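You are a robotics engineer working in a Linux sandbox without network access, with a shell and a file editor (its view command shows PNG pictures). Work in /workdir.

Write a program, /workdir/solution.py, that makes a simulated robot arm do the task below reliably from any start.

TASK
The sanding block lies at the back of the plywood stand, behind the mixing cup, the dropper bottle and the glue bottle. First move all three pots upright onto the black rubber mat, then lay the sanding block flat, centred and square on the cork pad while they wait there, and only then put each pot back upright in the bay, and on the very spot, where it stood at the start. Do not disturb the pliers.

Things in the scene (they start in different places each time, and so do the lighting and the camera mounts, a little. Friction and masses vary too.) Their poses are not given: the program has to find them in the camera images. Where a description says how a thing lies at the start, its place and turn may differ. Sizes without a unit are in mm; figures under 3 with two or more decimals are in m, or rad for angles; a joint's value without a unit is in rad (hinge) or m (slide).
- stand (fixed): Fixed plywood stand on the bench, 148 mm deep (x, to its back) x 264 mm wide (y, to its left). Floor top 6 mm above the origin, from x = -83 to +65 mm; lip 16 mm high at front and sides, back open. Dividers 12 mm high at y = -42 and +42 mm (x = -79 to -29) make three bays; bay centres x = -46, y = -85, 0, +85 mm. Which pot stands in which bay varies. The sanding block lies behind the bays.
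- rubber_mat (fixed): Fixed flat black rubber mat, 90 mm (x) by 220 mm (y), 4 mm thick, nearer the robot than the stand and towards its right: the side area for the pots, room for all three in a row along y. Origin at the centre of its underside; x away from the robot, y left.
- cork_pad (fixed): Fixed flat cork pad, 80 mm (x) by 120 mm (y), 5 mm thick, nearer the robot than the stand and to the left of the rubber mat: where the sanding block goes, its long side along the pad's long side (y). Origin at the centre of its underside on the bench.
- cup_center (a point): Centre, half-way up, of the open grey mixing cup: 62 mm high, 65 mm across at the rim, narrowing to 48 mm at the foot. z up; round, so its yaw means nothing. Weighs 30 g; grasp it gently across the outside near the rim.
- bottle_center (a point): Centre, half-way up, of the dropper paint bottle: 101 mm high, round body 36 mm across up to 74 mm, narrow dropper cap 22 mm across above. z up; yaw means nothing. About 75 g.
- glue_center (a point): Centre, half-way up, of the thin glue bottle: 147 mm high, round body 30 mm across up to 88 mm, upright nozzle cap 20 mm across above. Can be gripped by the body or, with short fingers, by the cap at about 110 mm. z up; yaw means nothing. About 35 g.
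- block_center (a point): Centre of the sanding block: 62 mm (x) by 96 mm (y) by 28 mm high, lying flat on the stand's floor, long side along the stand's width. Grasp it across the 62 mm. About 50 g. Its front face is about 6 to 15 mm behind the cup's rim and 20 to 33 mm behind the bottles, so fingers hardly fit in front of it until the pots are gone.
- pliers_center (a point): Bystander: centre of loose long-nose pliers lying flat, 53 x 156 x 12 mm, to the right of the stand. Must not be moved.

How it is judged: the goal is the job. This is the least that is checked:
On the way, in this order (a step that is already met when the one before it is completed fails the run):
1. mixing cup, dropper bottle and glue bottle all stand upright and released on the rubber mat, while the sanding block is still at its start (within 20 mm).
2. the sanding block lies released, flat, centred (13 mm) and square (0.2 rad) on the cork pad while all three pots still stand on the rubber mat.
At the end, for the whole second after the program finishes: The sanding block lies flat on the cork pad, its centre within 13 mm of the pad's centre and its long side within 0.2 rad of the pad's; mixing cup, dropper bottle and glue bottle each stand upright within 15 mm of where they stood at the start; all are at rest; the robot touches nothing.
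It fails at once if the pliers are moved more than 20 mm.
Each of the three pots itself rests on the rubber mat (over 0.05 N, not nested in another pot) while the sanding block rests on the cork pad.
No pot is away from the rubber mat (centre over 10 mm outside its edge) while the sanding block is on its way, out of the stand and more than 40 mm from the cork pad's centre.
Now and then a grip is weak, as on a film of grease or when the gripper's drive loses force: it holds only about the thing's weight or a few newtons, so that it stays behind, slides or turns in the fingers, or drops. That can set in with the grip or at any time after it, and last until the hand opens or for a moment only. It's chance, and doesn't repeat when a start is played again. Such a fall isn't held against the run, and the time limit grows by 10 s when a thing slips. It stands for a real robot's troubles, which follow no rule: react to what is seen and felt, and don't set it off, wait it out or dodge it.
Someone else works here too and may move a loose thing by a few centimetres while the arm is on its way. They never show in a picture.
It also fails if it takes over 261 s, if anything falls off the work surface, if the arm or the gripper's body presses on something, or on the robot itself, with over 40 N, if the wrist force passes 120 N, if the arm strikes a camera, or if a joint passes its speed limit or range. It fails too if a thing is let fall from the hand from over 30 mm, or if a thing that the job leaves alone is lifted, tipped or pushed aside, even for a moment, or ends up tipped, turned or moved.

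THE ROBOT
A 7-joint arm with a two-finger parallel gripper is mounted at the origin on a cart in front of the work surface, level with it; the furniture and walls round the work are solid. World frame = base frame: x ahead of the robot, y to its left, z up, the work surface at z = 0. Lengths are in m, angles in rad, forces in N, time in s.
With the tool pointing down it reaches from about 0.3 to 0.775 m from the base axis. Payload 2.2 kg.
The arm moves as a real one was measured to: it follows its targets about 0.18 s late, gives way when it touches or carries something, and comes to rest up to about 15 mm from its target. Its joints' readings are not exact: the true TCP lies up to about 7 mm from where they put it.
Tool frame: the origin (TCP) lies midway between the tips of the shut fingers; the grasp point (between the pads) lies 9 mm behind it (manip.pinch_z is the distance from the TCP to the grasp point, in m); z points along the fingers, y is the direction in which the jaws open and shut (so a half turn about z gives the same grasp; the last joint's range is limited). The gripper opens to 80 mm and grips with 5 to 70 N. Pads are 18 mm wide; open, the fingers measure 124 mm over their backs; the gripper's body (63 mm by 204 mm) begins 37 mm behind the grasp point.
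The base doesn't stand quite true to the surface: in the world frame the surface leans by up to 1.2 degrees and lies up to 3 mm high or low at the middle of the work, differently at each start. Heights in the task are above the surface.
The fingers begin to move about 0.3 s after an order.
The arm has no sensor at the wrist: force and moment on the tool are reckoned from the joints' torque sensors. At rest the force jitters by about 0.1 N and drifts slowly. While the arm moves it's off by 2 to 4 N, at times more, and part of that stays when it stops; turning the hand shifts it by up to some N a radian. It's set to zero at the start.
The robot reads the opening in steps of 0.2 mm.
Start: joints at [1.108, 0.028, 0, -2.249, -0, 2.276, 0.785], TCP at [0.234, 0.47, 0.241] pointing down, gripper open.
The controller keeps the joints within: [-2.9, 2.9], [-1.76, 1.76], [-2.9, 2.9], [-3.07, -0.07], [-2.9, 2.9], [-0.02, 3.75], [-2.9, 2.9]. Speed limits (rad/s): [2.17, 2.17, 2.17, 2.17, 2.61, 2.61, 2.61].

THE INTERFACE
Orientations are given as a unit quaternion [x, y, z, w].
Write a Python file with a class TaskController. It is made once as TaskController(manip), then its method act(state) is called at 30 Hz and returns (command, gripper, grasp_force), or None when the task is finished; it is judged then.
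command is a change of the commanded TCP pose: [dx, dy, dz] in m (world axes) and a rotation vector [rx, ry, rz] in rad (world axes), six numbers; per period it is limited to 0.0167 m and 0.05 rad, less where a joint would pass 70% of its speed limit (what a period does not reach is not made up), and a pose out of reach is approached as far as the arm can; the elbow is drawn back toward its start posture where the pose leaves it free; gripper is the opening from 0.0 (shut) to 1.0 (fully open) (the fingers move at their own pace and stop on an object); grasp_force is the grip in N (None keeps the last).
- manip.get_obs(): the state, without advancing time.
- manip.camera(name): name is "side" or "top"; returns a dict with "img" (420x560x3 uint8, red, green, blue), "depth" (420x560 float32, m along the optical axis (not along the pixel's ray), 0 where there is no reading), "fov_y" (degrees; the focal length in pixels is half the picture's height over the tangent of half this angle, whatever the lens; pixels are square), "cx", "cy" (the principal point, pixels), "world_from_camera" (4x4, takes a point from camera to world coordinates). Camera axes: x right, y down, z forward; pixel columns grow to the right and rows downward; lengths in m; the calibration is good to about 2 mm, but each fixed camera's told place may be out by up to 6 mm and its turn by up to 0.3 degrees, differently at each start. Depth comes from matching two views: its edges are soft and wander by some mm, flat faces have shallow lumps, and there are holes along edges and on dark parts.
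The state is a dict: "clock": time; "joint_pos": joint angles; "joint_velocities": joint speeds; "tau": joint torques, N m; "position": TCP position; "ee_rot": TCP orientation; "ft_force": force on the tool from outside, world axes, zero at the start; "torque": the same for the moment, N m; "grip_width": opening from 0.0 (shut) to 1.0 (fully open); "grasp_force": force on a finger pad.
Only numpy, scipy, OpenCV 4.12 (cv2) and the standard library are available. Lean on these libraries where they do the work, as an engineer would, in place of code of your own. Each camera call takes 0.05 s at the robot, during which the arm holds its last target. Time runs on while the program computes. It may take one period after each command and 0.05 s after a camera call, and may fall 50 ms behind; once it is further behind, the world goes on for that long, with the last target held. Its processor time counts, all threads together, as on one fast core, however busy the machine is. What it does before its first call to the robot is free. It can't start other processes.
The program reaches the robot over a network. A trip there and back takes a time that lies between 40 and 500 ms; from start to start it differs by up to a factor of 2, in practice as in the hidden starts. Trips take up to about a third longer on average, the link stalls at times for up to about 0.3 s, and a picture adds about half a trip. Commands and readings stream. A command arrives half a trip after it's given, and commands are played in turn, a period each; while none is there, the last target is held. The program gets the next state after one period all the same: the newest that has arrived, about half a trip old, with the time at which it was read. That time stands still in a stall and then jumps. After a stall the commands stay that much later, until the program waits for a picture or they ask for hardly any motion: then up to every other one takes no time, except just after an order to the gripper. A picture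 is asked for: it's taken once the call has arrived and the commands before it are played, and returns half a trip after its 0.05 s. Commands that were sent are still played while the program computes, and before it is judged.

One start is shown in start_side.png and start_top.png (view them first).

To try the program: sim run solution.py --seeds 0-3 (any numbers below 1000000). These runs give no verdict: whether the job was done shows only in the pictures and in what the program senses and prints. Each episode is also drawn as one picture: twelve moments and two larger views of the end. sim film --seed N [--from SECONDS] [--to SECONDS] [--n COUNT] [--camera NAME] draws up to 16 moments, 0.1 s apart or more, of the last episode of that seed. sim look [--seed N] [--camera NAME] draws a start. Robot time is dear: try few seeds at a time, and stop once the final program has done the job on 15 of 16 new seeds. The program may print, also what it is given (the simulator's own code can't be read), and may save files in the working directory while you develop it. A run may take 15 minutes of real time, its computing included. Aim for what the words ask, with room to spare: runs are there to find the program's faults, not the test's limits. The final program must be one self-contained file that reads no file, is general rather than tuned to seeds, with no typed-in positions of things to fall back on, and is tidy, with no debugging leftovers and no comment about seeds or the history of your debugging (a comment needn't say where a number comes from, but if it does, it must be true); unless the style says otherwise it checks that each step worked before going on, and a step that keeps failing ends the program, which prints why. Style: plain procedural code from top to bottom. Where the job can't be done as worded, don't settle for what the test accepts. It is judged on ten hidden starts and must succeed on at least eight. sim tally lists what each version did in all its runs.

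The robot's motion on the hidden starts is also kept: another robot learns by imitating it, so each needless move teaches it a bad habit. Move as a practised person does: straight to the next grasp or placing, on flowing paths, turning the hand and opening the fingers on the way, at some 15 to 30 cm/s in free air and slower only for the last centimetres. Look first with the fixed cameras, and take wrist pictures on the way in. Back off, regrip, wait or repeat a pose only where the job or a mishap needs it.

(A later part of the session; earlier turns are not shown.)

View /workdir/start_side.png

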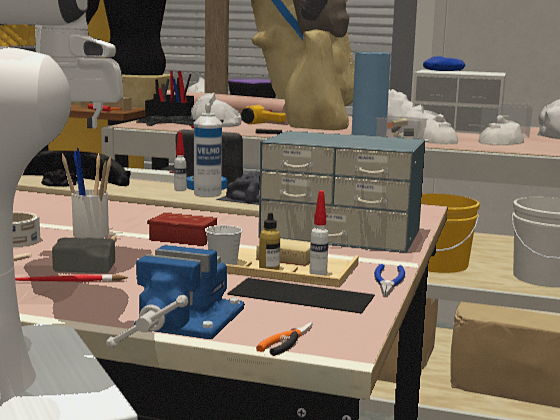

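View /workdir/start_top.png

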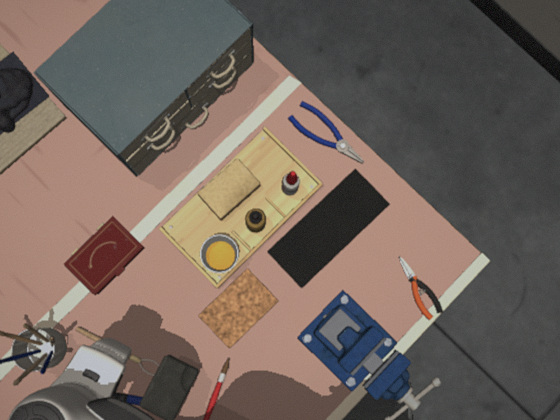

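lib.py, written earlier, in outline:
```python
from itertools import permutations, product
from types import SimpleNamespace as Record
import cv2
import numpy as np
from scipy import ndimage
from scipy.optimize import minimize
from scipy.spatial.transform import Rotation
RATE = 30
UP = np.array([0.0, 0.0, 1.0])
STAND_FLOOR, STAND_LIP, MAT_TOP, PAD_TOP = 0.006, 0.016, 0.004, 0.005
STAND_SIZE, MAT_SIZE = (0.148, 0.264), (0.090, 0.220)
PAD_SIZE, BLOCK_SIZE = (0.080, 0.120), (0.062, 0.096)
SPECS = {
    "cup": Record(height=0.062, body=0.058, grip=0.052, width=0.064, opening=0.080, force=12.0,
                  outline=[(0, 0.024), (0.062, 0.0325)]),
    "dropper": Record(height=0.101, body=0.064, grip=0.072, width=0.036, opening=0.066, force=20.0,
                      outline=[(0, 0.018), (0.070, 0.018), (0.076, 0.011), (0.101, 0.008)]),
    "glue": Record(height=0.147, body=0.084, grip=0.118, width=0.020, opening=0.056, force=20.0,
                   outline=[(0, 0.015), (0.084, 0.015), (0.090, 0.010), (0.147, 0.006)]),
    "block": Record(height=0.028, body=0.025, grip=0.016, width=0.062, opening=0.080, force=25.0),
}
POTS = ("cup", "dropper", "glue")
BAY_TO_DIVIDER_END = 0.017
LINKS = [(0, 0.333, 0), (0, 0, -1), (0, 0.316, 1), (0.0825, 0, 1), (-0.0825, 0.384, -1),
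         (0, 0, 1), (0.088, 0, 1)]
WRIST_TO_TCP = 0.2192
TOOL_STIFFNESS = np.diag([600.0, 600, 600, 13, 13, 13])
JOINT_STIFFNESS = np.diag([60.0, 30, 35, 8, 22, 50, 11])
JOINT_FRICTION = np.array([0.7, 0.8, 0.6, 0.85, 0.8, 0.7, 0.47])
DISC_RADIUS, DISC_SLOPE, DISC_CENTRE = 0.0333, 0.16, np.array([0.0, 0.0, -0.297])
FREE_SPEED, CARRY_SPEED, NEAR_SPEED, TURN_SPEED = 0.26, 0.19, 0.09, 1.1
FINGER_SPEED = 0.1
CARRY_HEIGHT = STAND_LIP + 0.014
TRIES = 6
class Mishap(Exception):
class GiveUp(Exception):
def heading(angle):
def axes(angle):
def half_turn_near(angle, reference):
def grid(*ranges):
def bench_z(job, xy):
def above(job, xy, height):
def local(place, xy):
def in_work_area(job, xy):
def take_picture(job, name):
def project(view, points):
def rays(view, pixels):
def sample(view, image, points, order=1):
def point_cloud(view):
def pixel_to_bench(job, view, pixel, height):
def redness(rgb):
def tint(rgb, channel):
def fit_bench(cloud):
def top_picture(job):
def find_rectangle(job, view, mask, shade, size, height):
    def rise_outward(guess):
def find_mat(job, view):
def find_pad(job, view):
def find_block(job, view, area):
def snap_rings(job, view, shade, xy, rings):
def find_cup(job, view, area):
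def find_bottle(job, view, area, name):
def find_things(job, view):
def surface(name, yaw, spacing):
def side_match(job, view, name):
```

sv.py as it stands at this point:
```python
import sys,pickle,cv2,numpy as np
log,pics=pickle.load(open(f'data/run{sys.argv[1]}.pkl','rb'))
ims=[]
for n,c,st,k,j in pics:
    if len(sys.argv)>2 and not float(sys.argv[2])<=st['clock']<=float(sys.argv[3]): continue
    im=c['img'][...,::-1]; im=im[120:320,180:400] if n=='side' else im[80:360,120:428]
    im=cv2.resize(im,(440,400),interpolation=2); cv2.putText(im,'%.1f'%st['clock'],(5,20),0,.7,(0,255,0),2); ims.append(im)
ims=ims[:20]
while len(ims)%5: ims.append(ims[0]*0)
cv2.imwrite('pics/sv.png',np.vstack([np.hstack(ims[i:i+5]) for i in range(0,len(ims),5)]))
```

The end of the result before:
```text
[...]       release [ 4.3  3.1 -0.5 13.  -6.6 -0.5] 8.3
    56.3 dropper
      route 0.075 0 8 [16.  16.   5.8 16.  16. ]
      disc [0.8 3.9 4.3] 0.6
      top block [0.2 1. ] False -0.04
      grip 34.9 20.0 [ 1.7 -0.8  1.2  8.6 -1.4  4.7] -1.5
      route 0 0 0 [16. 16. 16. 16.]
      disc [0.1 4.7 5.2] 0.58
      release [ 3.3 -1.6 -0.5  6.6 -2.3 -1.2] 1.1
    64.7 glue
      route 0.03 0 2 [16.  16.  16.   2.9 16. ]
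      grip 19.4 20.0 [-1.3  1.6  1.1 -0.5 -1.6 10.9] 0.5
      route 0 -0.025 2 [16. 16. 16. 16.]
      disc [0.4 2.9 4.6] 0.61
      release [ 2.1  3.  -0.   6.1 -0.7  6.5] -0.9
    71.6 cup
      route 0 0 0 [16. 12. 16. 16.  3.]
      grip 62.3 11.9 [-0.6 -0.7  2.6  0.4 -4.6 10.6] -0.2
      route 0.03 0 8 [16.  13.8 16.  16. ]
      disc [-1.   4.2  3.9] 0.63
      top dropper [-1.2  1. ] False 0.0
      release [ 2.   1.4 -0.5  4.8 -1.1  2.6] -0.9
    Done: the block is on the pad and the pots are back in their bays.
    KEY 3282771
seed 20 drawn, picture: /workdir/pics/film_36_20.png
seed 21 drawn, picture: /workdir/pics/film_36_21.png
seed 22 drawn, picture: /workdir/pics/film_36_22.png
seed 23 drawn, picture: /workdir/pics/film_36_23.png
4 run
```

```bash
cd /workdir; cat > lg.py <<'E'
import sys,pickle,numpy as np
from lib import *
np.set_printoptions(precision=1,suppress=True,linewidth=200)
log,pics=pickle.load(open(f'data/run{sys.argv[1]}.pkl','rb'))
j=Record(**pics[2][4]);b=j.things['block']
L=lambda p:np.r_[local(b,p[:2]),p[2]-bench_z(j,p[:2])]*1e3
for st,tg,w,q,sl,op,he in log[::int(sys.argv[4])]:
    if float(sys.argv[2])<st['clock']<float(sys.argv[3]): print('%.2f'%st['clock'],L(w[0]-he),L(st['position']-he),np.r_[axes(b.yaw)@st['ft_force'][:2],st['ft_force'][2]],op,'%.1f %.1f'%(st['grip_width']*80,st['grasp_force']))
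E
python3 lg.py 21 23 31 4; echo; python3 lg.py 23 27 35 4; grep -e 'side block' -e MOVED -e ^seed out.txt;  sim film --seed 21 --from 24 --to 31.5 --n 12 --camera side; python3 sv.py 21 19 45
```

View /workdir/pics/sv.png

```text
23.07 [ 37.7  -1.3 131.9] [-16.8 -34.9 140.2] [ 2.6 -1.3  0.1] 0.045 45.1 0.0
23.20 [ 38.7  -0.9 120.4] [ -1.5 -24.4 140.3] [ 1.2 -2.   1. ] 0.045 45.1 0.0
23.33 [ 39.2  -0.9 108.4] [ 13.4 -13.8 140.2] [ 2.1 -1.4  1.6] 0.045 45.1 0.0
23.47 [39.6 -0.9 96.4] [ 26.4  -2.7 138.2] [ 2.7 -0.8  2. ] 0.045 45.1 0.0
23.60 [40.  -0.9 84.5] [ 33.7   4.9 131. ] [ 3.  -0.7  1.1] 0.045 45.1 0.0
23.73 [40.5 -0.9 72.5] [ 35.2   3.7 119.1] [ 2.  -1.1  2.1] 0.045 45.1 0.0
23.87 [40.9 -0.9 61. ] [ 35.1   0.9 106.3] [1.9 0.8 1.5] 0.045 45.1 0.0
24.00 [41.1 -0.9 54.3] [35.3 -0.1 93.9] [1.4 0.1 1.2] 0.045 45.1 0.0
24.13 [41.1 -0.9 53.2] [35.6 -0.1 82. ] [ 2.8 -1.4  0.8] 0.045 45.1 0.0
24.84 [41.5 -0.9 52.1] [39.  -0.7 52.3] [ 1.8 -1.2 -0.3] 0.045 45.1 0.0
24.98 [43.5 -1.  45.6] [39.3 -0.7 52.6] [ 2.  -1.1  0.2] 0.045 45.1 0.0
25.11 [46.9 -1.1 34.6] [39.3 -0.7 52.6] [ 2.1 -1.3  0.1] 0.045 45.1 0.0
25.24 [50.1 -1.2 24.3] [39.3 -0.6 52.5] [ 1.7 -1.2  0.1] 0.045 45.1 0.0
25.38 [51.6 -1.2 19.5] [39.4 -0.3 51.5] [ 1.1 -1.3  0.2] 0.045 45.1 0.0
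25.51 [51.7 -1.2 19. ] [40.3 -0.  46.3] [ 1.8 -1.8  2.5] 0.045 45.1 0.0
25.64 [49.6 -1.2 19. ] [42.2  0.1 36.1] [ 2.1 -0.9  2.5] 0.045 45.1 0.0
25.77 [41.1 -1.  18.8] [45.3  0.  26. ] [ 1.8 -1.4 -1.4] 0.045 45.1 0.0
25.91 [29.8 -0.7 18.7] [47.1 -0.1 19.2] [ 2.4 -1.2  1. ] 0.045 45.1 0.1
26.04 [23.3 -0.5 18.5] [47.6 -0.5 17.8] [ 1.5 -0.2  1.2] 0.045 45.1 0.0
26.18 [22.3 -0.5 18.5] [47.7 -1.3 18. ] [ 2.2 -0.1  1.2] 0.045 45.1 0.0
26.31 [23.  -0.5 19.1] [43.2 -2.4 16.9] [ 1.5 -0.5  1.2] 0.045 45.1 0.2
26.44 [25.8 -0.6 21.4] [35.2 -3.7 15.8] [ 1.1 -1.1  0.1] 0.045 45.1 0.2
26.57 [27.2 -0.6 22.5] [28.6 -4.2 16. ] [ 2.8 -0.4  0.7] 0.045 45.1 0.0
26.71 [27.2 -0.6 22.9] [26.  -3.5 16.9] [ 2.3  0.4 -0.4] 0.08 45.1 0.0
26.84 [25.3 -0.6 30. ] [26.2 -3.4 17.6] [ 4.2 -0.9 -0.1] 0.08 45.1 0.0
26.98 [20.1 -0.5 47.2] [26.6 -3.  18.2] [ 2.8 -0.8 -0.1] 0.08 45.1 0.0
27.11 [14.7 -0.3 57.1] [27.5 -3.  19.3] [ 2.  -0.3  0.6] 0.08 45.1 0.0
27.24 [ 9.9 -0.1 58.7] [28.2 -3.2 21.1] [ 2.  -1.   0.4] 0.08 45.1 0.0
27.38 [ 5.1  0.1 59.6] [29.  -3.2 29.3] [ 0.9 -1.9 -0.4] 0.08 50.4 0.0
27.51 [ 0.4  0.2 60.5] [27.1 -1.9 44. ] [ 1.6 -0.5 -1.2] 0.08 63.0 0.0
27.64 [-4.3  0.2 61.4] [21.9 -0.8 56.2] [ 1.3 -0.7 -0. ] 0.08 76.1 0.0
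27.77 [-9.   0.3 62.3] [15.3 -1.3 60.7] [3.  0.7 0.8] 0.08 79.8 0.0
27.91 [-13.6   0.3  63.3] [ 9.3 -1.9 60.5] [ 2.1 -0.3 -1.1] 0.08 80.0 0.0
28.03 [-18.2   0.4  64.2] [ 4.7 -1.7 59.7] [ 3.4 -0.7  0.9] 0.08 80.0 0.0
28.18 [-22.7   0.4  65.2] [ 0.3 -1.2 59.8] [ 3.6 -1.  -0.8] 0.08 80.0 0.0
28.31 [-27.1   0.5  66.1] [-3.9 -0.9 60.7] [ 3.   1.8 -0. ] 0.08 80.0 0.0
28.44 [-30.6   0.6  65.3] [-8.9 -0.7 61.6] [1.2 0.5 0.5] 0.08 80.0 0.0
28.57 [-30.9   0.6  59.8] [-13.4  -0.6  62.6] [ 2.6 -0.1 -0.8] 0.08 80.0 0.0
28.71 [-30.2   0.6  55.9] [-17.7  -0.5  63.4] [ 2.  -0.2  1.4] 0.08 80.0 0.0
28.84 [-30.2   0.6  55.6] [-22.   -0.4  64. ] [ 2.6 -0.1  0. ] 0.08 80.0 0.0
29.56 [-29.8   0.6  53.5] [-27.9  -0.5  55.1] [ 2.6 -0.5  1. ] 0.08 80.0 0.0
29.69 [-28.4   0.8  45.1] [-27.9  -0.5  55.1] [ 3.2 -0.3  0.6] 0.08 80.0 0.0
29.82 [-26.4   1.   33.5] [-27.9  -0.6  55.1] [ 3.  -0.5  0.6] 0.08 80.0 0.0
29.96 [-24.9   1.2  24.1] [-27.9  -0.5  55. ] [3.3 0.2 0.7] 0.08 80.0 0.0
30.09 [-24.3   1.2  21. ] [-28.1  -0.4  53.1] [3.1 1.5 1. ] 0.0 80.0 0.0
30.23 [-24.3   1.2  20.8] [-29.3  -0.3  45.8] [2.7 1.4 0.7] 0.0 80.0 0.0
30.36 [-24.3   1.2  20.8] [-30.3   0.5  34.4] [1.  1.1 1.2] 0.0 80.0 0.0
30.49 [-24.3   1.2  20.8] [-29.8   1.3  24.1] [1.9 0.3 2.2] 0.0 80.0 0.0
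30.62 [-24.3   1.2  20.8] [-26.9   1.2  22.3] [ 0.2  1.  -0.2] 0.0 80.0 0.3
30.76 [-24.3   1.2  20.8] [-25.6   1.   23. ] [1.5 0.8 0.6] 0.0 71.5 0.9
30.89 [-24.3   1.2  20.8] [-23.8   0.8  24.1] [-0.3 -0.4  2.1] 0.0 58.7 4.9

27.09 [ 40.7  -1.9 120.4] [ 10.1 -15.1 165.4] [-0.1  1.8  2.5] 0.045 45.1 0.0
27.23 [ 41.   -1.9 108.4] [ 24.5  -5.1 164.3] [-1.3 -1.6  0.6] 0.045 45.1 0.0
27.36 [41.3 -1.9 96.4] [ 33.8   2.7 158.7] [-1.7  0.8  1.1] 0.045 45.1 0.0
27.50 [41.7 -2.  84.4] [ 36.6   3.1 146.9] [-0.8 -0.2  2.5] 0.045 45.1 0.0
27.62 [42.  -2.  72.4] [ 36.6   0.4 134.8] [-2.2 -0.7  2.5] 0.045 45.1 0.0
27.76 [42.3 -2.  61. ] [ 36.6  -0.9 122.2] [-1.5  0.1  2.5] 0.045 45.1 0.0
27.89 [42.5 -2.  54.4] [ 36.8  -1.  110.2] [-1.4 -0.3  0.9] 0.045 45.1 0.0
28.02 [42.5 -2.  53.3] [37.  -1.  98.4] [-2.  -1.6  1.4] 0.045 45.1 0.0
29.00 [42.8 -2.  52.2] [40.6 -1.9 52.7] [-2.4  0.5  0.2] 0.045 45.1 0.0
29.14 [44.8 -2.1 45.7] [40.7 -1.9 52.8] [-1.9  0.4  0.5] 0.045 45.1 0.0
29.27 [48.1 -2.2 34.6] [40.7 -1.9 52.8] [-1.7  0.3  0.6] 0.045 45.1 0.0
29.40 [51.2 -2.3 24.1] [40.7 -1.9 52.8] [-1.8  0.4  0.8] 0.045 45.1 0.0
29.53 [52.7 -2.4 19.1] [40.7 -1.9 52.8] [-1.7 -0.   0.3] 0.045 45.1 0.0
29.67 [52.9 -2.4 18.6] [40.7 -1.7 52.4] [-1.9 -1.2  0.6] 0.045 45.1 0.0
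29.80 [51.7 -2.3 18.6] [41.2 -1.1 49. ] [-0.6 -0.7  1.1] 0.045 45.1 0.0
29.93 [44.9 -2.1 18.6] [42.7 -0.8 40.4] [-2.   1.9  2.2] 0.045 45.1 0.0
30.07 [33.4 -1.6 18.6] [48.1 -1.3 33.9] [-1.1  0.2  6.6] 0.045 45.1 3.6
30.21 [23.4 -1.3 18.5] [53.4 -1.2 32.1] [-0.4 -0.1  4.1] 0.045 45.1 1.6
30.34 [19.6 -1.1 18.5] [52.  -1.3 25.6] [-1.1  0.8  2.2] 0.045 45.1 0.2
30.47 [19.4 -1.1 18.5] [50.1 -2.  20.9] [0.8 0.5 2. ] 0.045 45.1 0.1
30.60 [20.8 -1.2 19.6] [47.7 -2.8 18.5] [0.3 1.2 2.8] 0.045 45.1 0.1
30.73 [23.5 -1.3 21.8] [40.9 -3.8 15.8] [-0.5 -1.1  3. ] 0.045 45.1 0.1
30.88 [24.4 -1.3 22.5] [31.5 -4.9 14.7] [0.6 1.2 1.9] 0.045 45.1 0.1
31.00 [24.1 -1.3 23.5] [25.6 -4.7 15.5] [-0.7 -2.   1.8] 0.08 45.1 0.1
31.13 [21.4 -1.2 33.8] [23.1 -3.8 17.1] [ 0.1 -0.9  0.3] 0.08 45.1 0.0
31.27 [15.8 -0.9 51. ] [23.3 -3.5 17.8] [-0.9 -1.   0.4] 0.08 45.1 0.0
31.40 [10.6 -0.6 58. ] [23.7 -2.5 18.2] [-1.7 -0.6  0. ] 0.08 45.1 0.0
31.53 [ 5.8 -0.4 59.1] [24.7 -2.2 19.3] [-1.7 -0.3  0.6] 0.08 45.1 0.0
31.67 [ 1.1 -0.2 60. ] [25.3 -2.3 20.7] [-2.3 -1.1 -0. ] 0.08 45.1 0.0
31.80 [-3.7 -0.  60.9] [26.3 -2.4 27.7] [-1.3 -1.1 -0.4] 0.08 49.0 0.0
31.93 [-8.3  0.1 61.8] [24.7 -2.2 42. ] [-1.  -0.6  0.1] 0.08 61.3 0.0
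32.07 [-13.    0.3  62.8] [19.8 -1.5 55.2] [-1.7 -0.7 -0.3] 0.08 74.7 0.0
32.21 [-17.6   0.4  63.7] [12.7 -1.9 60.8] [0.1 3.2 0.7] 0.08 79.8 0.0
32.34 [-22.1   0.5  64.6] [ 6.7 -2.2 60.7] [ 2.3 -0.5  1. ] 0.08 80.0 0.0
32.46 [-26.6   0.6  65.6] [ 2.3 -2.1 59.9] [2.  2.5 1.3] 0.08 80.0 0.0
32.61 [-31.    0.8  66.4] [-2.3 -1.5 59.9] [0.2 4.5 0.2] 0.08 80.0 0.0
32.74 [-33.8   0.9  64.5] [-6.5 -1.1 60.8] [ 3.2  2.2 -2.2] 0.08 80.0 0.0
32.88 [-33.6   0.9  58.5] [-11.5  -0.8  61.7] [0.8 5.  0.6] 0.08 80.0 0.0
33.00 [-33.    0.9  55.8] [-15.7  -0.7  62.6] [1.9 4.  0.2] 0.08 80.0 0.0
34.00 [-33.    0.9  55.6] [-30.8  -0.3  55.1] [0.5 6.8 0.5] 0.08 80.0 0.0
34.12 [-32.4   0.9  52.1] [-30.8  -0.4  55.1] [0.1 7.  0.9] 0.08 80.0 0.0
34.27 [-30.7   1.1  42.4] [-30.8  -0.4  55.1] [0.2 6.9 0.7] 0.08 80.0 0.0
34.39 [-28.8   1.3  30.8] [-30.8  -0.4  55.1] [0.6 7.4 0.6] 0.08 80.0 0.0
34.52 [-27.4   1.4  22.8] [-30.8  -0.4  55.1] [0.5 7.4 0.7] 0.08 80.0 0.0
34.67 [-27.1   1.4  20.8] [-30.8  -0.3  55.1] [0.1 7.8 1.3] 0.0 80.0 0.0
34.79 [-27.1   1.4  20.8] [-31.   -0.2  53.6] [0.  8.3 1. ] 0.0 80.0 0.0
34.93 [-27.1   1.4  20.8] [-32.2  -0.1  46.4] [-0.7  6.1  2.5] 0.0 80.0 0.0
seed 20: ran (53.84 s, 2.36 s of it while the program computed)
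      side block [1.4 1.4] 0.19 0.19
seed 21: ran (66.45 s, 1.83 s of it while the program computed)
      side block [ -0.6 -10. ] 0.35 0.33
      side block [  3.8 -11. ] 0.34 0.34
      side block [4.1 1.8] 0.36 0.36
      side block [3.9 4.6] 0.42 0.41
      side block [  3.8 -11. ] 0.34 0.34
      side block [-4.3  1.1] 0.35 0.35
seed 22: ran (50.83 s, 1.83 s of it while the program computed)
      side block [-2.7  8.5] 0.41 0.4
seed 23: ran (82.03 s, 2.44 s of it while the program computed)
      side block [-7.  -1.9] 0.22 0.22
      side block [-32.3  -3.7] 0.22 0.08
      side block [-8.5 -0.6] 0.21 0.21
      side block [-2.2 -8.7] 0.38 0.38
seed 20 drawn, picture: /workdir/pics/film_36_20.png
seed 21 drawn, picture: /workdir/pics/film_36_21.png
seed 22 drawn, picture: /workdir/pics/film_36_22.png
seed 23 drawn, picture: /workdir/pics/film_36_23.png
picture: /workdir/pics/part_0_21.png
```

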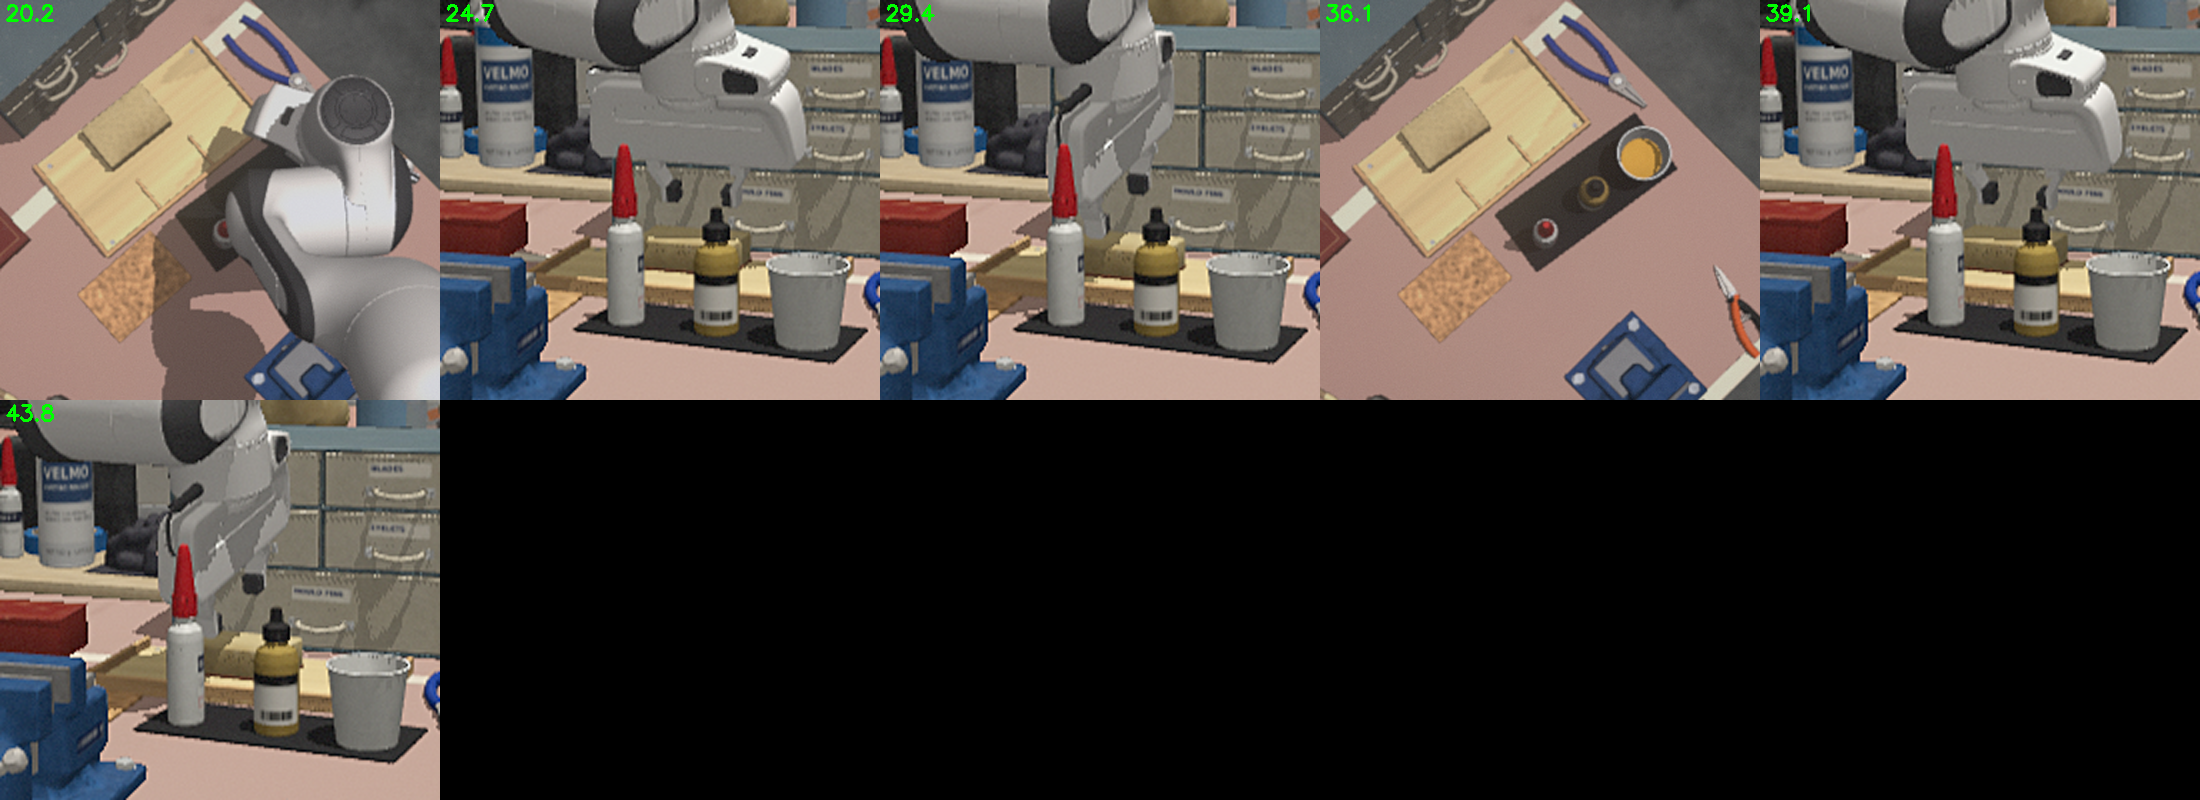

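```bash
cd /workdir; cat > id3.py <<'E'
import sys,pickle
from lib import *
from scipy.signal import lfilter
np.set_printoptions(precision=2,suppress=True,linewidth=200)
segs=[]
for s in sys.argv[1:]:
    log,pics=pickle.load(open(f'data/run{s}.pkl','rb'));cuts=sorted({p[3] for p in pics})
    r0=log[len(log)//2][2][1]
    six=lambda p,r:np.r_[p,(r*Rotation.from_euler('x',np.pi)).as_euler('ZYX')[::-1]]
    W=np.array([np.r_[l[2][0],l[2][1].as_matrix()[:2,2]] for l in log]);T=np.array([np.r_[l[1][0],l[1][1].as_matrix()[:2,2]] for l in log])
    M=np.array([np.r_[l[0]['position'],Rotation.from_quat(l[0]['ee_rot']).as_matrix()[:2,2]] for l in log]);C=np.array([l[0]['clock'] for l in log])
    Q=np.array([l[3] for l in log]);dQ=np.diff(Q,axis=0,prepend=Q[:1])*30;F=[]
    for l,dq in zip(log,dQ):
        J=jacobian(l[3]);A=J@np.linalg.inv(J.T@TOOL_STIFFNESS@J+JOINT_STIFFNESS);f=np.c_[A*l[4],A*dq,np.eye(6)[:,:5]*.01]
        F.append(np.vstack([f[:3],-f[4],f[3]]))
    F=np.array(F)
    for a,b in zip(cuts,cuts[1:]):
        if b-a>35: segs.append((W[a:b],T[a:b],M[a:b],C[a:b],F[a:b]))
def LP(x,al): return lfilter([al],[1,al-1],x-x[0],axis=0)+x[0]
def at(x,t):
    t=np.clip(t,0,len(x)-1.001);i=t.astype(int);f=(t-i).reshape(-1,*[1]*(x.ndim-1));return x[i]*(1-f)+x[i+1]*f
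sc=np.array([1e3,1e3,1e3,100,100])
for al in(.2,.28,.4):
  w=np.r_[JOINT_FRICTION,globals().get('JOINT_DAMPING',np.zeros(7)),np.zeros(5)]
  for it in range(8):
    X=[];Y=[];E=[]
    for W,T,M,C,F in segs:
        Tl,Fl=LP(T,al),LP(F,al);t=(C-C[5])*30+5;P=Tl-Fl@w
        d=min(np.arange(0,30,.1),key=lambda d:abs(at(P,t-d)-M)[:,:3].sum());k=t-d>6
        X.append((at(Fl,t-d)*sc[:,None])[k]);Y.append(((at(Tl,t-d)-M)*sc)[k])
    X=np.concatenate(X);Y=np.concatenate(Y);r=Y-X@w
    if it in(0,7): print(al,abs(r).mean(0),np.percentile(abs(r),95,0))
    g=(1/np.sqrt(1+(r/1.5)**2)).ravel();w=np.linalg.lstsq(X.reshape(len(g),-1)*g[:,None],Y.ravel()*g,rcond=None)[0]
  print(w[:7],w[7:14],w[14:]*10)
E
python3 id3.py 5 20 21 22 23; python3 sv.py 23 23 58; python3 lg.py 23 34.8 36 2
```

View /workdir/pics/sv.png

```text
0.2 [2.65 2.68 2.99 0.35 0.43] [7.75 9.   8.18 1.   1.11]
0.2 [1.7  2.07 2.56 0.38 0.43] [4.89 6.85 8.36 1.12 1.15]
[0.68 0.79 0.41 1.31 0.83 0.83 0.11] [-6.19  3.79 -1.88  0.96 -2.21  0.72  0.67] [-0.58  0.05  1.05  3.38  1.67]
0.28 [2.62 2.41 2.72 0.35 0.43] [7.55 8.02 7.51 1.02 1.11]
0.28 [1.59 1.72 2.18 0.39 0.44] [4.36 5.38 7.38 1.15 1.18]
[0.67 0.87 0.39 1.31 0.83 0.83 0.11] [-6.26  3.45 -2.81  1.05 -2.19  0.71  0.69] [-0.72 -0.    1.13  3.39  1.71]
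0.4 [2.64 2.29 2.6  0.36 0.43] [7.39 7.89 7.5  1.07 1.11]
0.4 [1.59 1.54 1.97 0.4  0.45] [4.29 4.63 6.81 1.16 1.19]
[0.69 0.93 0.39 1.31 0.83 0.83 0.12] [-6.27  3.11 -3.4   1.15 -2.16  0.69  0.66] [-0.82 -0.03  1.18  3.38  1.75]
34.87 [-27.1   1.4  20.8] [-31.5  -0.2  50.6] [-0.7  7.3  3.3] 0.0 80.0 0.0
34.93 [-27.1   1.4  20.8] [-32.2  -0.1  46.4] [-0.7  6.1  2.5] 0.0 80.0 0.0
34.99 [-27.1   1.4  21.1] [-31.7  -0.2  45.2] [-2.5  6.6 12.9] 0.08 80.0 4.9
35.06 [-27.6   1.4  23.1] [-30.8  -0.3  45.4] [-3.7  7.5 13.3] 0.08 80.0 6.1
35.12 [-28.7   1.5  28.4] [-30.   -0.3  45.3] [-4.1  8.4 14. ] 0.08 80.0 6.7
35.19 [-30.7   2.2  37.1] [-29.3  -0.2  45.3] [-4.3  9.  15.1] 0.08 80.0 7.1
35.26 [-33.9   5.3  47.6] [-28.7  -0.2  45.3] [-5.4  9.1 15. ] 0.08 80.0 7.2
35.33 [-38.1  12.3  57.8] [-28.3  -0.3  45.3] [-5.8  9.  15.1] 0.08 80.0 7.2
35.40 [-43.2  23.4  66.8] [-28.2  -0.2  45.2] [-5.5  9.  13.3] 0.08 77.8 6.5
35.46 [-48.9  37.   74.9] [-28.2  -0.2  44.7] [-5.7  9.7 11.6] 0.08 73.2 6.5
35.52 [-54.8  51.4  82.9] [-28.3  -0.2  44.1] [-5.2  9.4 10.9] 0.08 66.9 6.3
35.59 [-60.7  65.8  90.8] [-28.3  -0.2  43.6] [-4.3  9.7 10.5] 0.08 60.4 5.6
35.66 [-66.6  80.2  98.7] [-28.5  -0.2  43.1] [-4.3  9.4  5.8] 0.08 53.6 4.0
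35.73 [-72.5  94.5 106.7] [-28.7  -0.2  42.7] [-4.1  8.4  2. ] 0.08 47.0 1.9
35.79 [-78.4 108.9 114.6] [-28.8   0.   42.5] [-2.2  8.1  1.8] 0.08 46.1 1.6
35.86 [-84.3 123.3 122.5] [-28.5   0.1  43.5] [-3.2  6.9 -0.1] 0.08 51.4 0.1
35.92 [-90.2 137.7 130.5] [-28.9   1.9  45.7] [-0.6  5.9 -1.2] 0.08 57.7 0.0
35.99 [-96.1 152.1 138.4] [-30.3   6.6  49.7] [ 1.2  6.9 -3.1] 0.08 64.3 0.0
```

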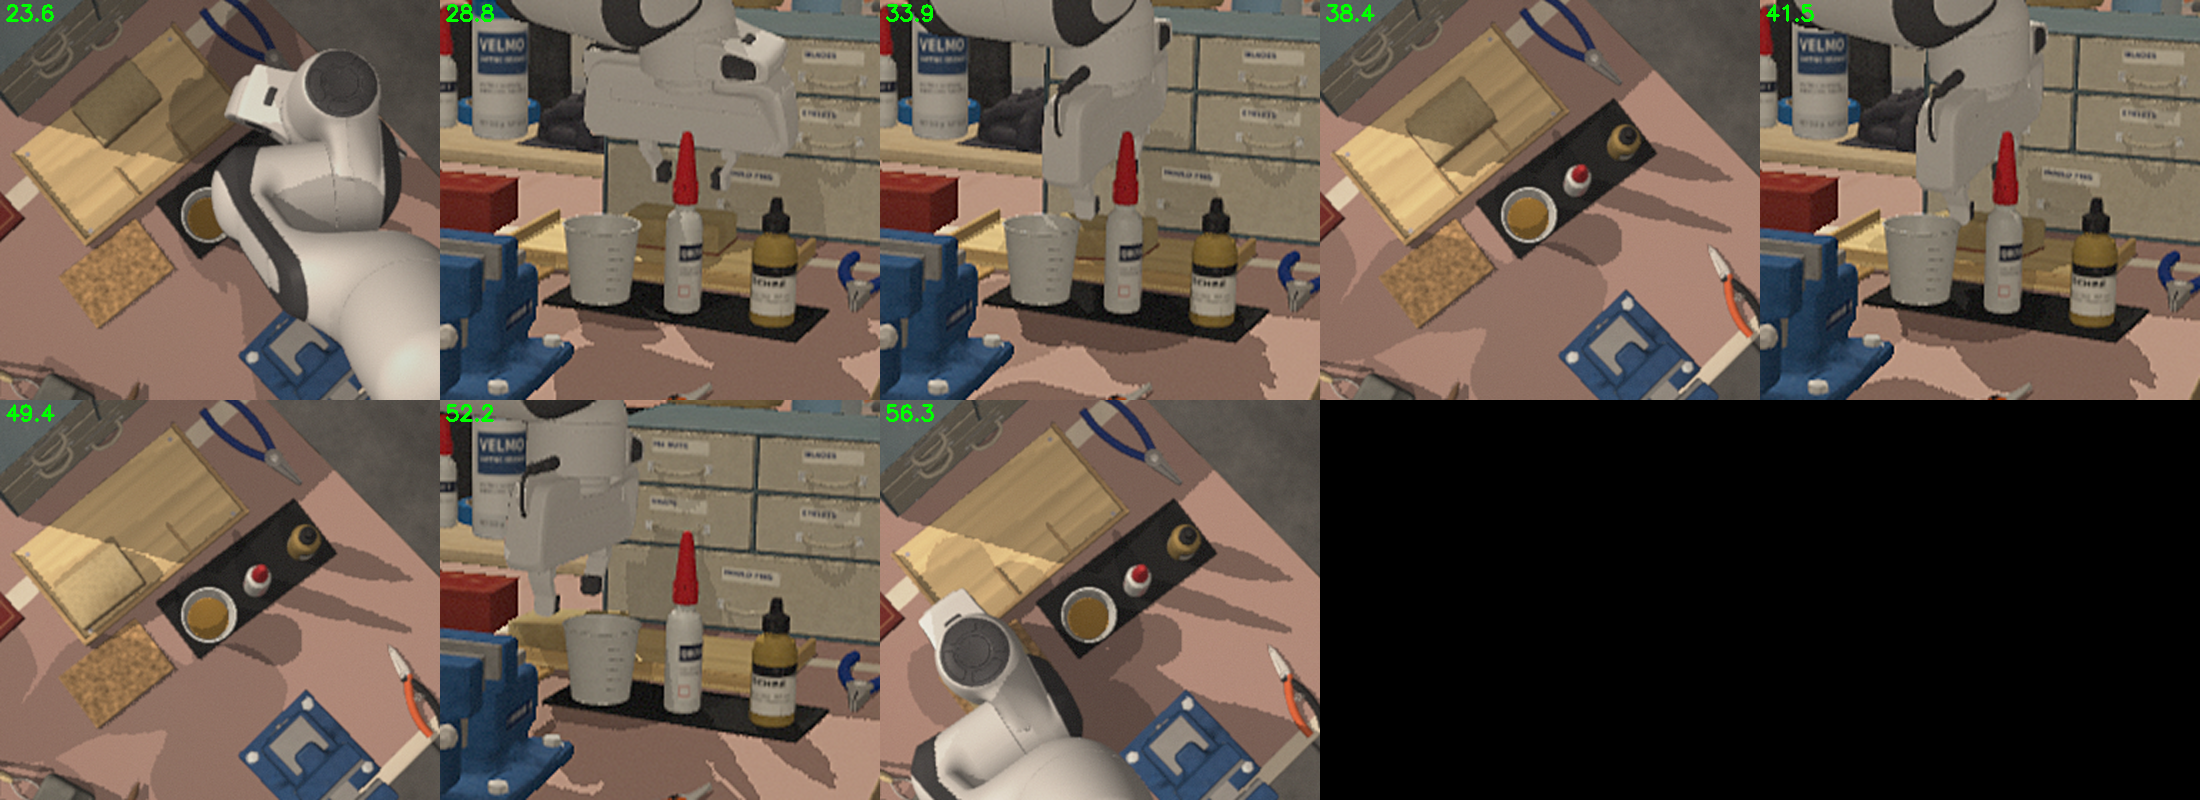

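```bash
cd /workdir; python3 lg.py 21 30.5 32.6 2; echo;  python3 lg.py 23 42.3 45 2; python3 - <<'E'
from lib import *
import pickle
ims=[]
for s,ts in((21,(24.7,29.4,39.1)),(23,(28.8,33.9,41.5))):
  log,pics=pickle.load(open(f'data/run{s}.pkl','rb'))
  for t in ts:
    n,c,st,k,j=min(pics,key=lambda p:abs(p[2]['clock']-t));job=Record(**j,manip=Record(camera=lambda n:c));v=take_picture(job,'side');v.origin+=job.side_shift
    im=cv2.resize(np.uint8(np.clip(c['img'][...,::-1]*1.4,0,255)),None,fx=6,fy=6,interpolation=2);b=job.things['block']
    P=above(job,b.xy+(grid([-.5,.5],[-.5,.5])*BLOCK_SIZE)@axes(b.yaw),.034)
    F=st['position']-job.hand_eye+Rotation.from_quat(st['ee_rot']).apply(grid([-.009,.009],np.array([-.04,.04])*st['grip_width'],[0]))
    for p in project(v,np.vstack([P,P-[0,0,.028],F]))[0]: cv2.circle(im,tuple(np.int32(p*6+2.5)),3,(0,255,0),-1)
    ims.append(cv2.getRectSubPix(im,(600,500),tuple(project(v,P.mean(0))[0]*6)))
cv2.imwrite('pics/sv.png',np.vstack([np.hstack(ims[:3]),np.hstack(ims[3:])]))
E
```

View /workdir/pics/sv.png

```text
30.56 [-24.3   1.2  20.8] [-28.1   1.3  22.3] [1.5 1.3 4. ] 0.0 80.0 0.8
30.62 [-24.3   1.2  20.8] [-26.9   1.2  22.3] [ 0.2  1.  -0.2] 0.0 80.0 0.3
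30.69 [-24.3   1.2  20.8] [-26.4   1.1  22.5] [ 0.6 -0.   0.2] 0.0 77.4 0.6
30.76 [-24.3   1.2  20.8] [-25.6   1.   23. ] [1.5 0.8 0.6] 0.0 71.5 0.9
30.82 [-24.3   1.2  20.8] [-24.7   0.9  23.6] [2.  0.2 0.8] 0.0 65.2 1.1
30.89 [-24.3   1.2  20.8] [-23.8   0.8  24.1] [-0.3 -0.4  2.1] 0.0 58.7 4.9
30.96 [-24.3   1.2  20.8] [-23.1   0.6  24.8] [ 0.4 -1.   5.2] 0.0 52.1 9.7
31.02 [-24.3   1.2  20.8] [-22.2   0.1  26. ] [-0.5  0.1  7.3] 0.0 45.6 13.6
31.09 [-24.3   1.2  21. ] [-21.4  -0.3  27.7] [-1.8  0.4  9.8] 0.0 39.3 19.6
31.16 [-24.5   1.2  21.9] [-20.5  -0.7  29.9] [-0.6  0.5  8.8] 0.0 33.9 21.4
31.23 [-25.1   1.2  24.4] [-19.9  -0.9  31.3] [-0.2  0.9  7.4] 0.0 31.5 20.5
31.29 [-26.    1.2  28.6] [-19.9  -0.9  31.3] [-0.9  1.   8. ] 0.0 31.3 21.7
31.36 [-27.2   1.6  33.9] [-19.9  -0.9  31.3] [-0.5  1.5  7.9] 0.0 31.3 21.5
31.43 [-28.9   3.5  38.7] [-19.9  -0.9  31.3] [-0.4  1.4  7.7] 0.0 31.3 21.5
31.49 [-31.2   8.7  41.9] [-19.8  -0.9  31.4] [-0.4  1.7  7.2] 0.0 31.3 21.2
31.56 [-34.4  17.4  43.2] [-19.8  -0.9  31.5] [-0.5  1.3  5.8] 0.0 31.3 20.4
31.62 [-38.1  28.5  43.3] [-19.6  -1.   32. ] [-1.   1.4  5.2] 0.0 30.6 20.3
31.69 [-42.   40.6  42.9] [-19.1  -1.1  33.3] [-1.1  1.   5.4] 0.0 28.9 20.5
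31.76 [-45.9  52.6  42.4] [-18.9  -1.1  35.3] [-0.1 -0.1  5.4] 0.0 26.4 20.0
31.82 [-47.9  58.7  42.2] [-18.7  -1.1  38.1] [1.7 0.8 4.6] 0.08 23.5 19.2
31.89 [-47.9  58.7  42.2] [-19.3  -0.4  41. ] [1.1 0.1 3. ] 0.08 20.9 18.8
31.96 [-47.9  58.7  42.2] [-21.2   1.9  43.2] [ 0.5 -0.7  2.2] 0.08 12.6 18.8
32.02 [-47.9  58.7  42.2] [-24.6   7.   44. ] [ 1.9 -3.8  0.2] 0.08 3.4 0.0
32.09 [-47.9  58.7  42.2] [-28.5  16.   43.2] [ 2.6 -1.8  1. ] 0.08 0.7 0.0
32.16 [-47.9  58.7  42.2] [-32.3  28.1  41.7] [ 1.2 -0.5  0. ] 0.08 0.5 0.0
32.23 [-47.9  58.7  42.2] [-35.8  41.9  40.3] [1.  0.4 0.4] 0.08 0.5 0.0
32.29 [-47.9  58.7  42.2] [-38.2  54.3  39.6] [0.7 2.3 0.9] 0.08 0.5 0.0
32.36 [-47.9  58.7  42.2] [-39.8  62.   39.8] [0.6 2.7 1. ] 0.08 0.5 0.0
32.42 [-47.9  58.7  42.2] [-41.1  64.1  40.3] [2.9 2.4 2.7] 0.08 0.5 0.0
32.49 [-47.9  58.7  42.2] [-42.   62.8  40.7] [3.  2.8 1.1] 0.08 3.2 0.0
32.56 [-47.9  58.7  42.2] [-42.6  60.8  41.1] [ 1.9  1.2 -1. ] 0.08 9.0 0.0

42.33 [-29.1   2.1  21.1] [-39.3   1.3  54.3] [-0.1  8.8  2.2] 0.0 80.0 0.0
42.40 [-29.1   2.1  21.1] [-39.4   1.4  53.3] [0.6 9.5 3.5] 0.0 80.0 0.0
42.48 [-29.1   2.1  21.1] [-39.2   1.8  50.8] [ 0.2 10.3  2.3] 0.0 80.0 0.0
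42.53 [-29.1   2.1  21.1] [-38.8   2.1  47.7] [0.2 8.4 4.2] 0.0 80.0 0.0
42.60 [-29.1   2.1  21.1] [-38.    2.4  42.8] [0.2 8.4 1.1] 0.0 80.0 0.0
42.67 [-29.1   2.1  21.1] [-37.2   2.7  37.1] [-1.5  9.8 -0.7] 0.0 80.0 0.0
42.74 [-29.1   2.1  21.1] [-36.1   2.9  30.6] [-1.1  8.3 -0.4] 0.0 80.0 0.0
42.81 [-29.1   2.1  21.1] [-35.2   3.   25.7] [-2.9  9.4  7.3] 0.0 80.0 5.7
42.88 [-29.1   2.1  21.1] [-31.9   2.9  25.1] [0.  8.4 3.8] 0.0 80.0 0.9
42.94 [-29.1   2.1  21.1] [-30.6   2.7  24.8] [0.5 9.1 3.2] 0.0 80.0 0.9
43.00 [-29.1   2.1  21.1] [-29.9   2.7  24.8] [-0.6  9.   3.3] 0.0 78.3 1.7
43.07 [-29.1   2.1  21.1] [-29.    2.6  25.5] [-1.   9.5  2.9] 0.0 73.2 1.6
43.13 [-29.1   2.1  21.1] [-28.    2.4  26.3] [1.2 8.7 4.6] 0.0 66.9 2.0
43.20 [-29.1   2.1  21.1] [-27.2   2.3  27. ] [-2.   8.3  8.4] 0.0 60.4 11.5
43.27 [-29.1   2.1  21.3] [-26.1   1.8  28.5] [-3.7 10.1 10.5] 0.0 53.1 17.3
43.33 [-29.3   2.1  22.2] [-25.1   1.4  30.2] [-3.9 10.  11. ] 0.0 48.0 21.4
43.41 [-29.9   2.1  24.7] [-24.3   1.1  31.7] [-4.5  9.6  9.6] 0.0 44.1 21.3
43.47 [-30.8   2.2  28.9] [-24.2   1.   31.9] [-5.2  9.6 10.1] 0.0 43.9 21.5
43.53 [-32.1   2.4  34.2] [-24.2   1.   31.9] [-5.2  9.5  9.9] 0.0 43.9 21.4
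43.60 [-34.5   4.   39. ] [-24.2   1.   31.9] [-5.1  9.7 10. ] 0.0 43.9 21.4
43.67 [-38.9   8.1  42.2] [-24.2   1.   31.9] [-5.2  9.6 10. ] 0.0 43.9 21.4
43.73 [-45.3  14.9  43.4] [-24.2   1.   32. ] [-5.1  9.6  9.9] 0.0 43.9 21.4
43.80 [-53.3  23.6  43.4] [-24.2   1.   32. ] [-5.3  9.4  9.9] 0.0 43.9 21.4
43.87 [-61.8  33.1  42.9] [-24.2   1.   32. ] [-5.2  9.5  9.7] 0.0 43.9 21.3
43.94 [-70.3  42.5  42.4] [-24.1   1.   32.1] [-3.9  9.5  8.1] 0.0 43.6 20.4
44.00 [-78.8  52.   41.8] [-23.9   0.9  32.6] [-4.1  9.3  9. ] 0.0 42.7 20.4
44.07 [-87.4  61.5  41.3] [-23.5   0.8  34.3] [-4.5  9.   6.8] 0.0 39.8 20.2
44.14 [-95.9  70.9  40.8] [-23.5   0.9  37.2] [-1.7  6.2  5.6] 0.0 35.6 19.4
44.20 [-104.4   80.4   40.3] [-23.6   1.   40. ] [-1.   6.8  4.6] 0.0 32.5 18.7
44.27 [-112.9   89.9   39.8] [-25.1   1.9  43.1] [-1.1  6.3  1.6] 0.0 29.8 18.2
44.33 [-121.5   99.3   39.2] [-27.9   3.9  44.5] [0.8 6.7 1.3] 0.0 29.1 18.3
44.40 [-130.   108.8   38.7] [-32.8   8.5  44.9] [1.5 6.6 3.3] 0.0 28.9 18.7
44.47 [-138.4  118.1   38.1] [-38.6  15.6  44.9] [0.2 7.1 2.7] 0.0 28.4 18.7
44.54 [-145.9  126.5   37. ] [-46.   25.7  44.6] [1.7 6.3 3.9] 0.0 27.6 19.3
44.60 [-151.4  132.6   34.5] [-52.1  34.4  44.6] [1.7 7.3 4.5] 0.0 27.2 19.4
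44.67 [-154.4  135.9   30.4] [-59.3  44.6  44.9] [1.1 6.7 3.9] 0.0 27.2 19.7
44.74 [-155.4  137.    25.1] [-68.   56.1  45.2] [0.4 6.  4.6] 0.0 26.9 19.8
44.80 [-155.5  137.2   19.5] [-75.2  64.9  45.2] [1.7 5.5 6. ] 0.0 26.7 20.1
44.88 [-155.5  137.2   17. ] [-84.   75.9  45.4] [0.1 7.8 5.7] 0.08 19.6 20.4
44.93 [-155.5  137.2   17. ] [-91.9  84.5  44.9] [0.1 6.8 1.7] 0.08 8.7 0.0
```

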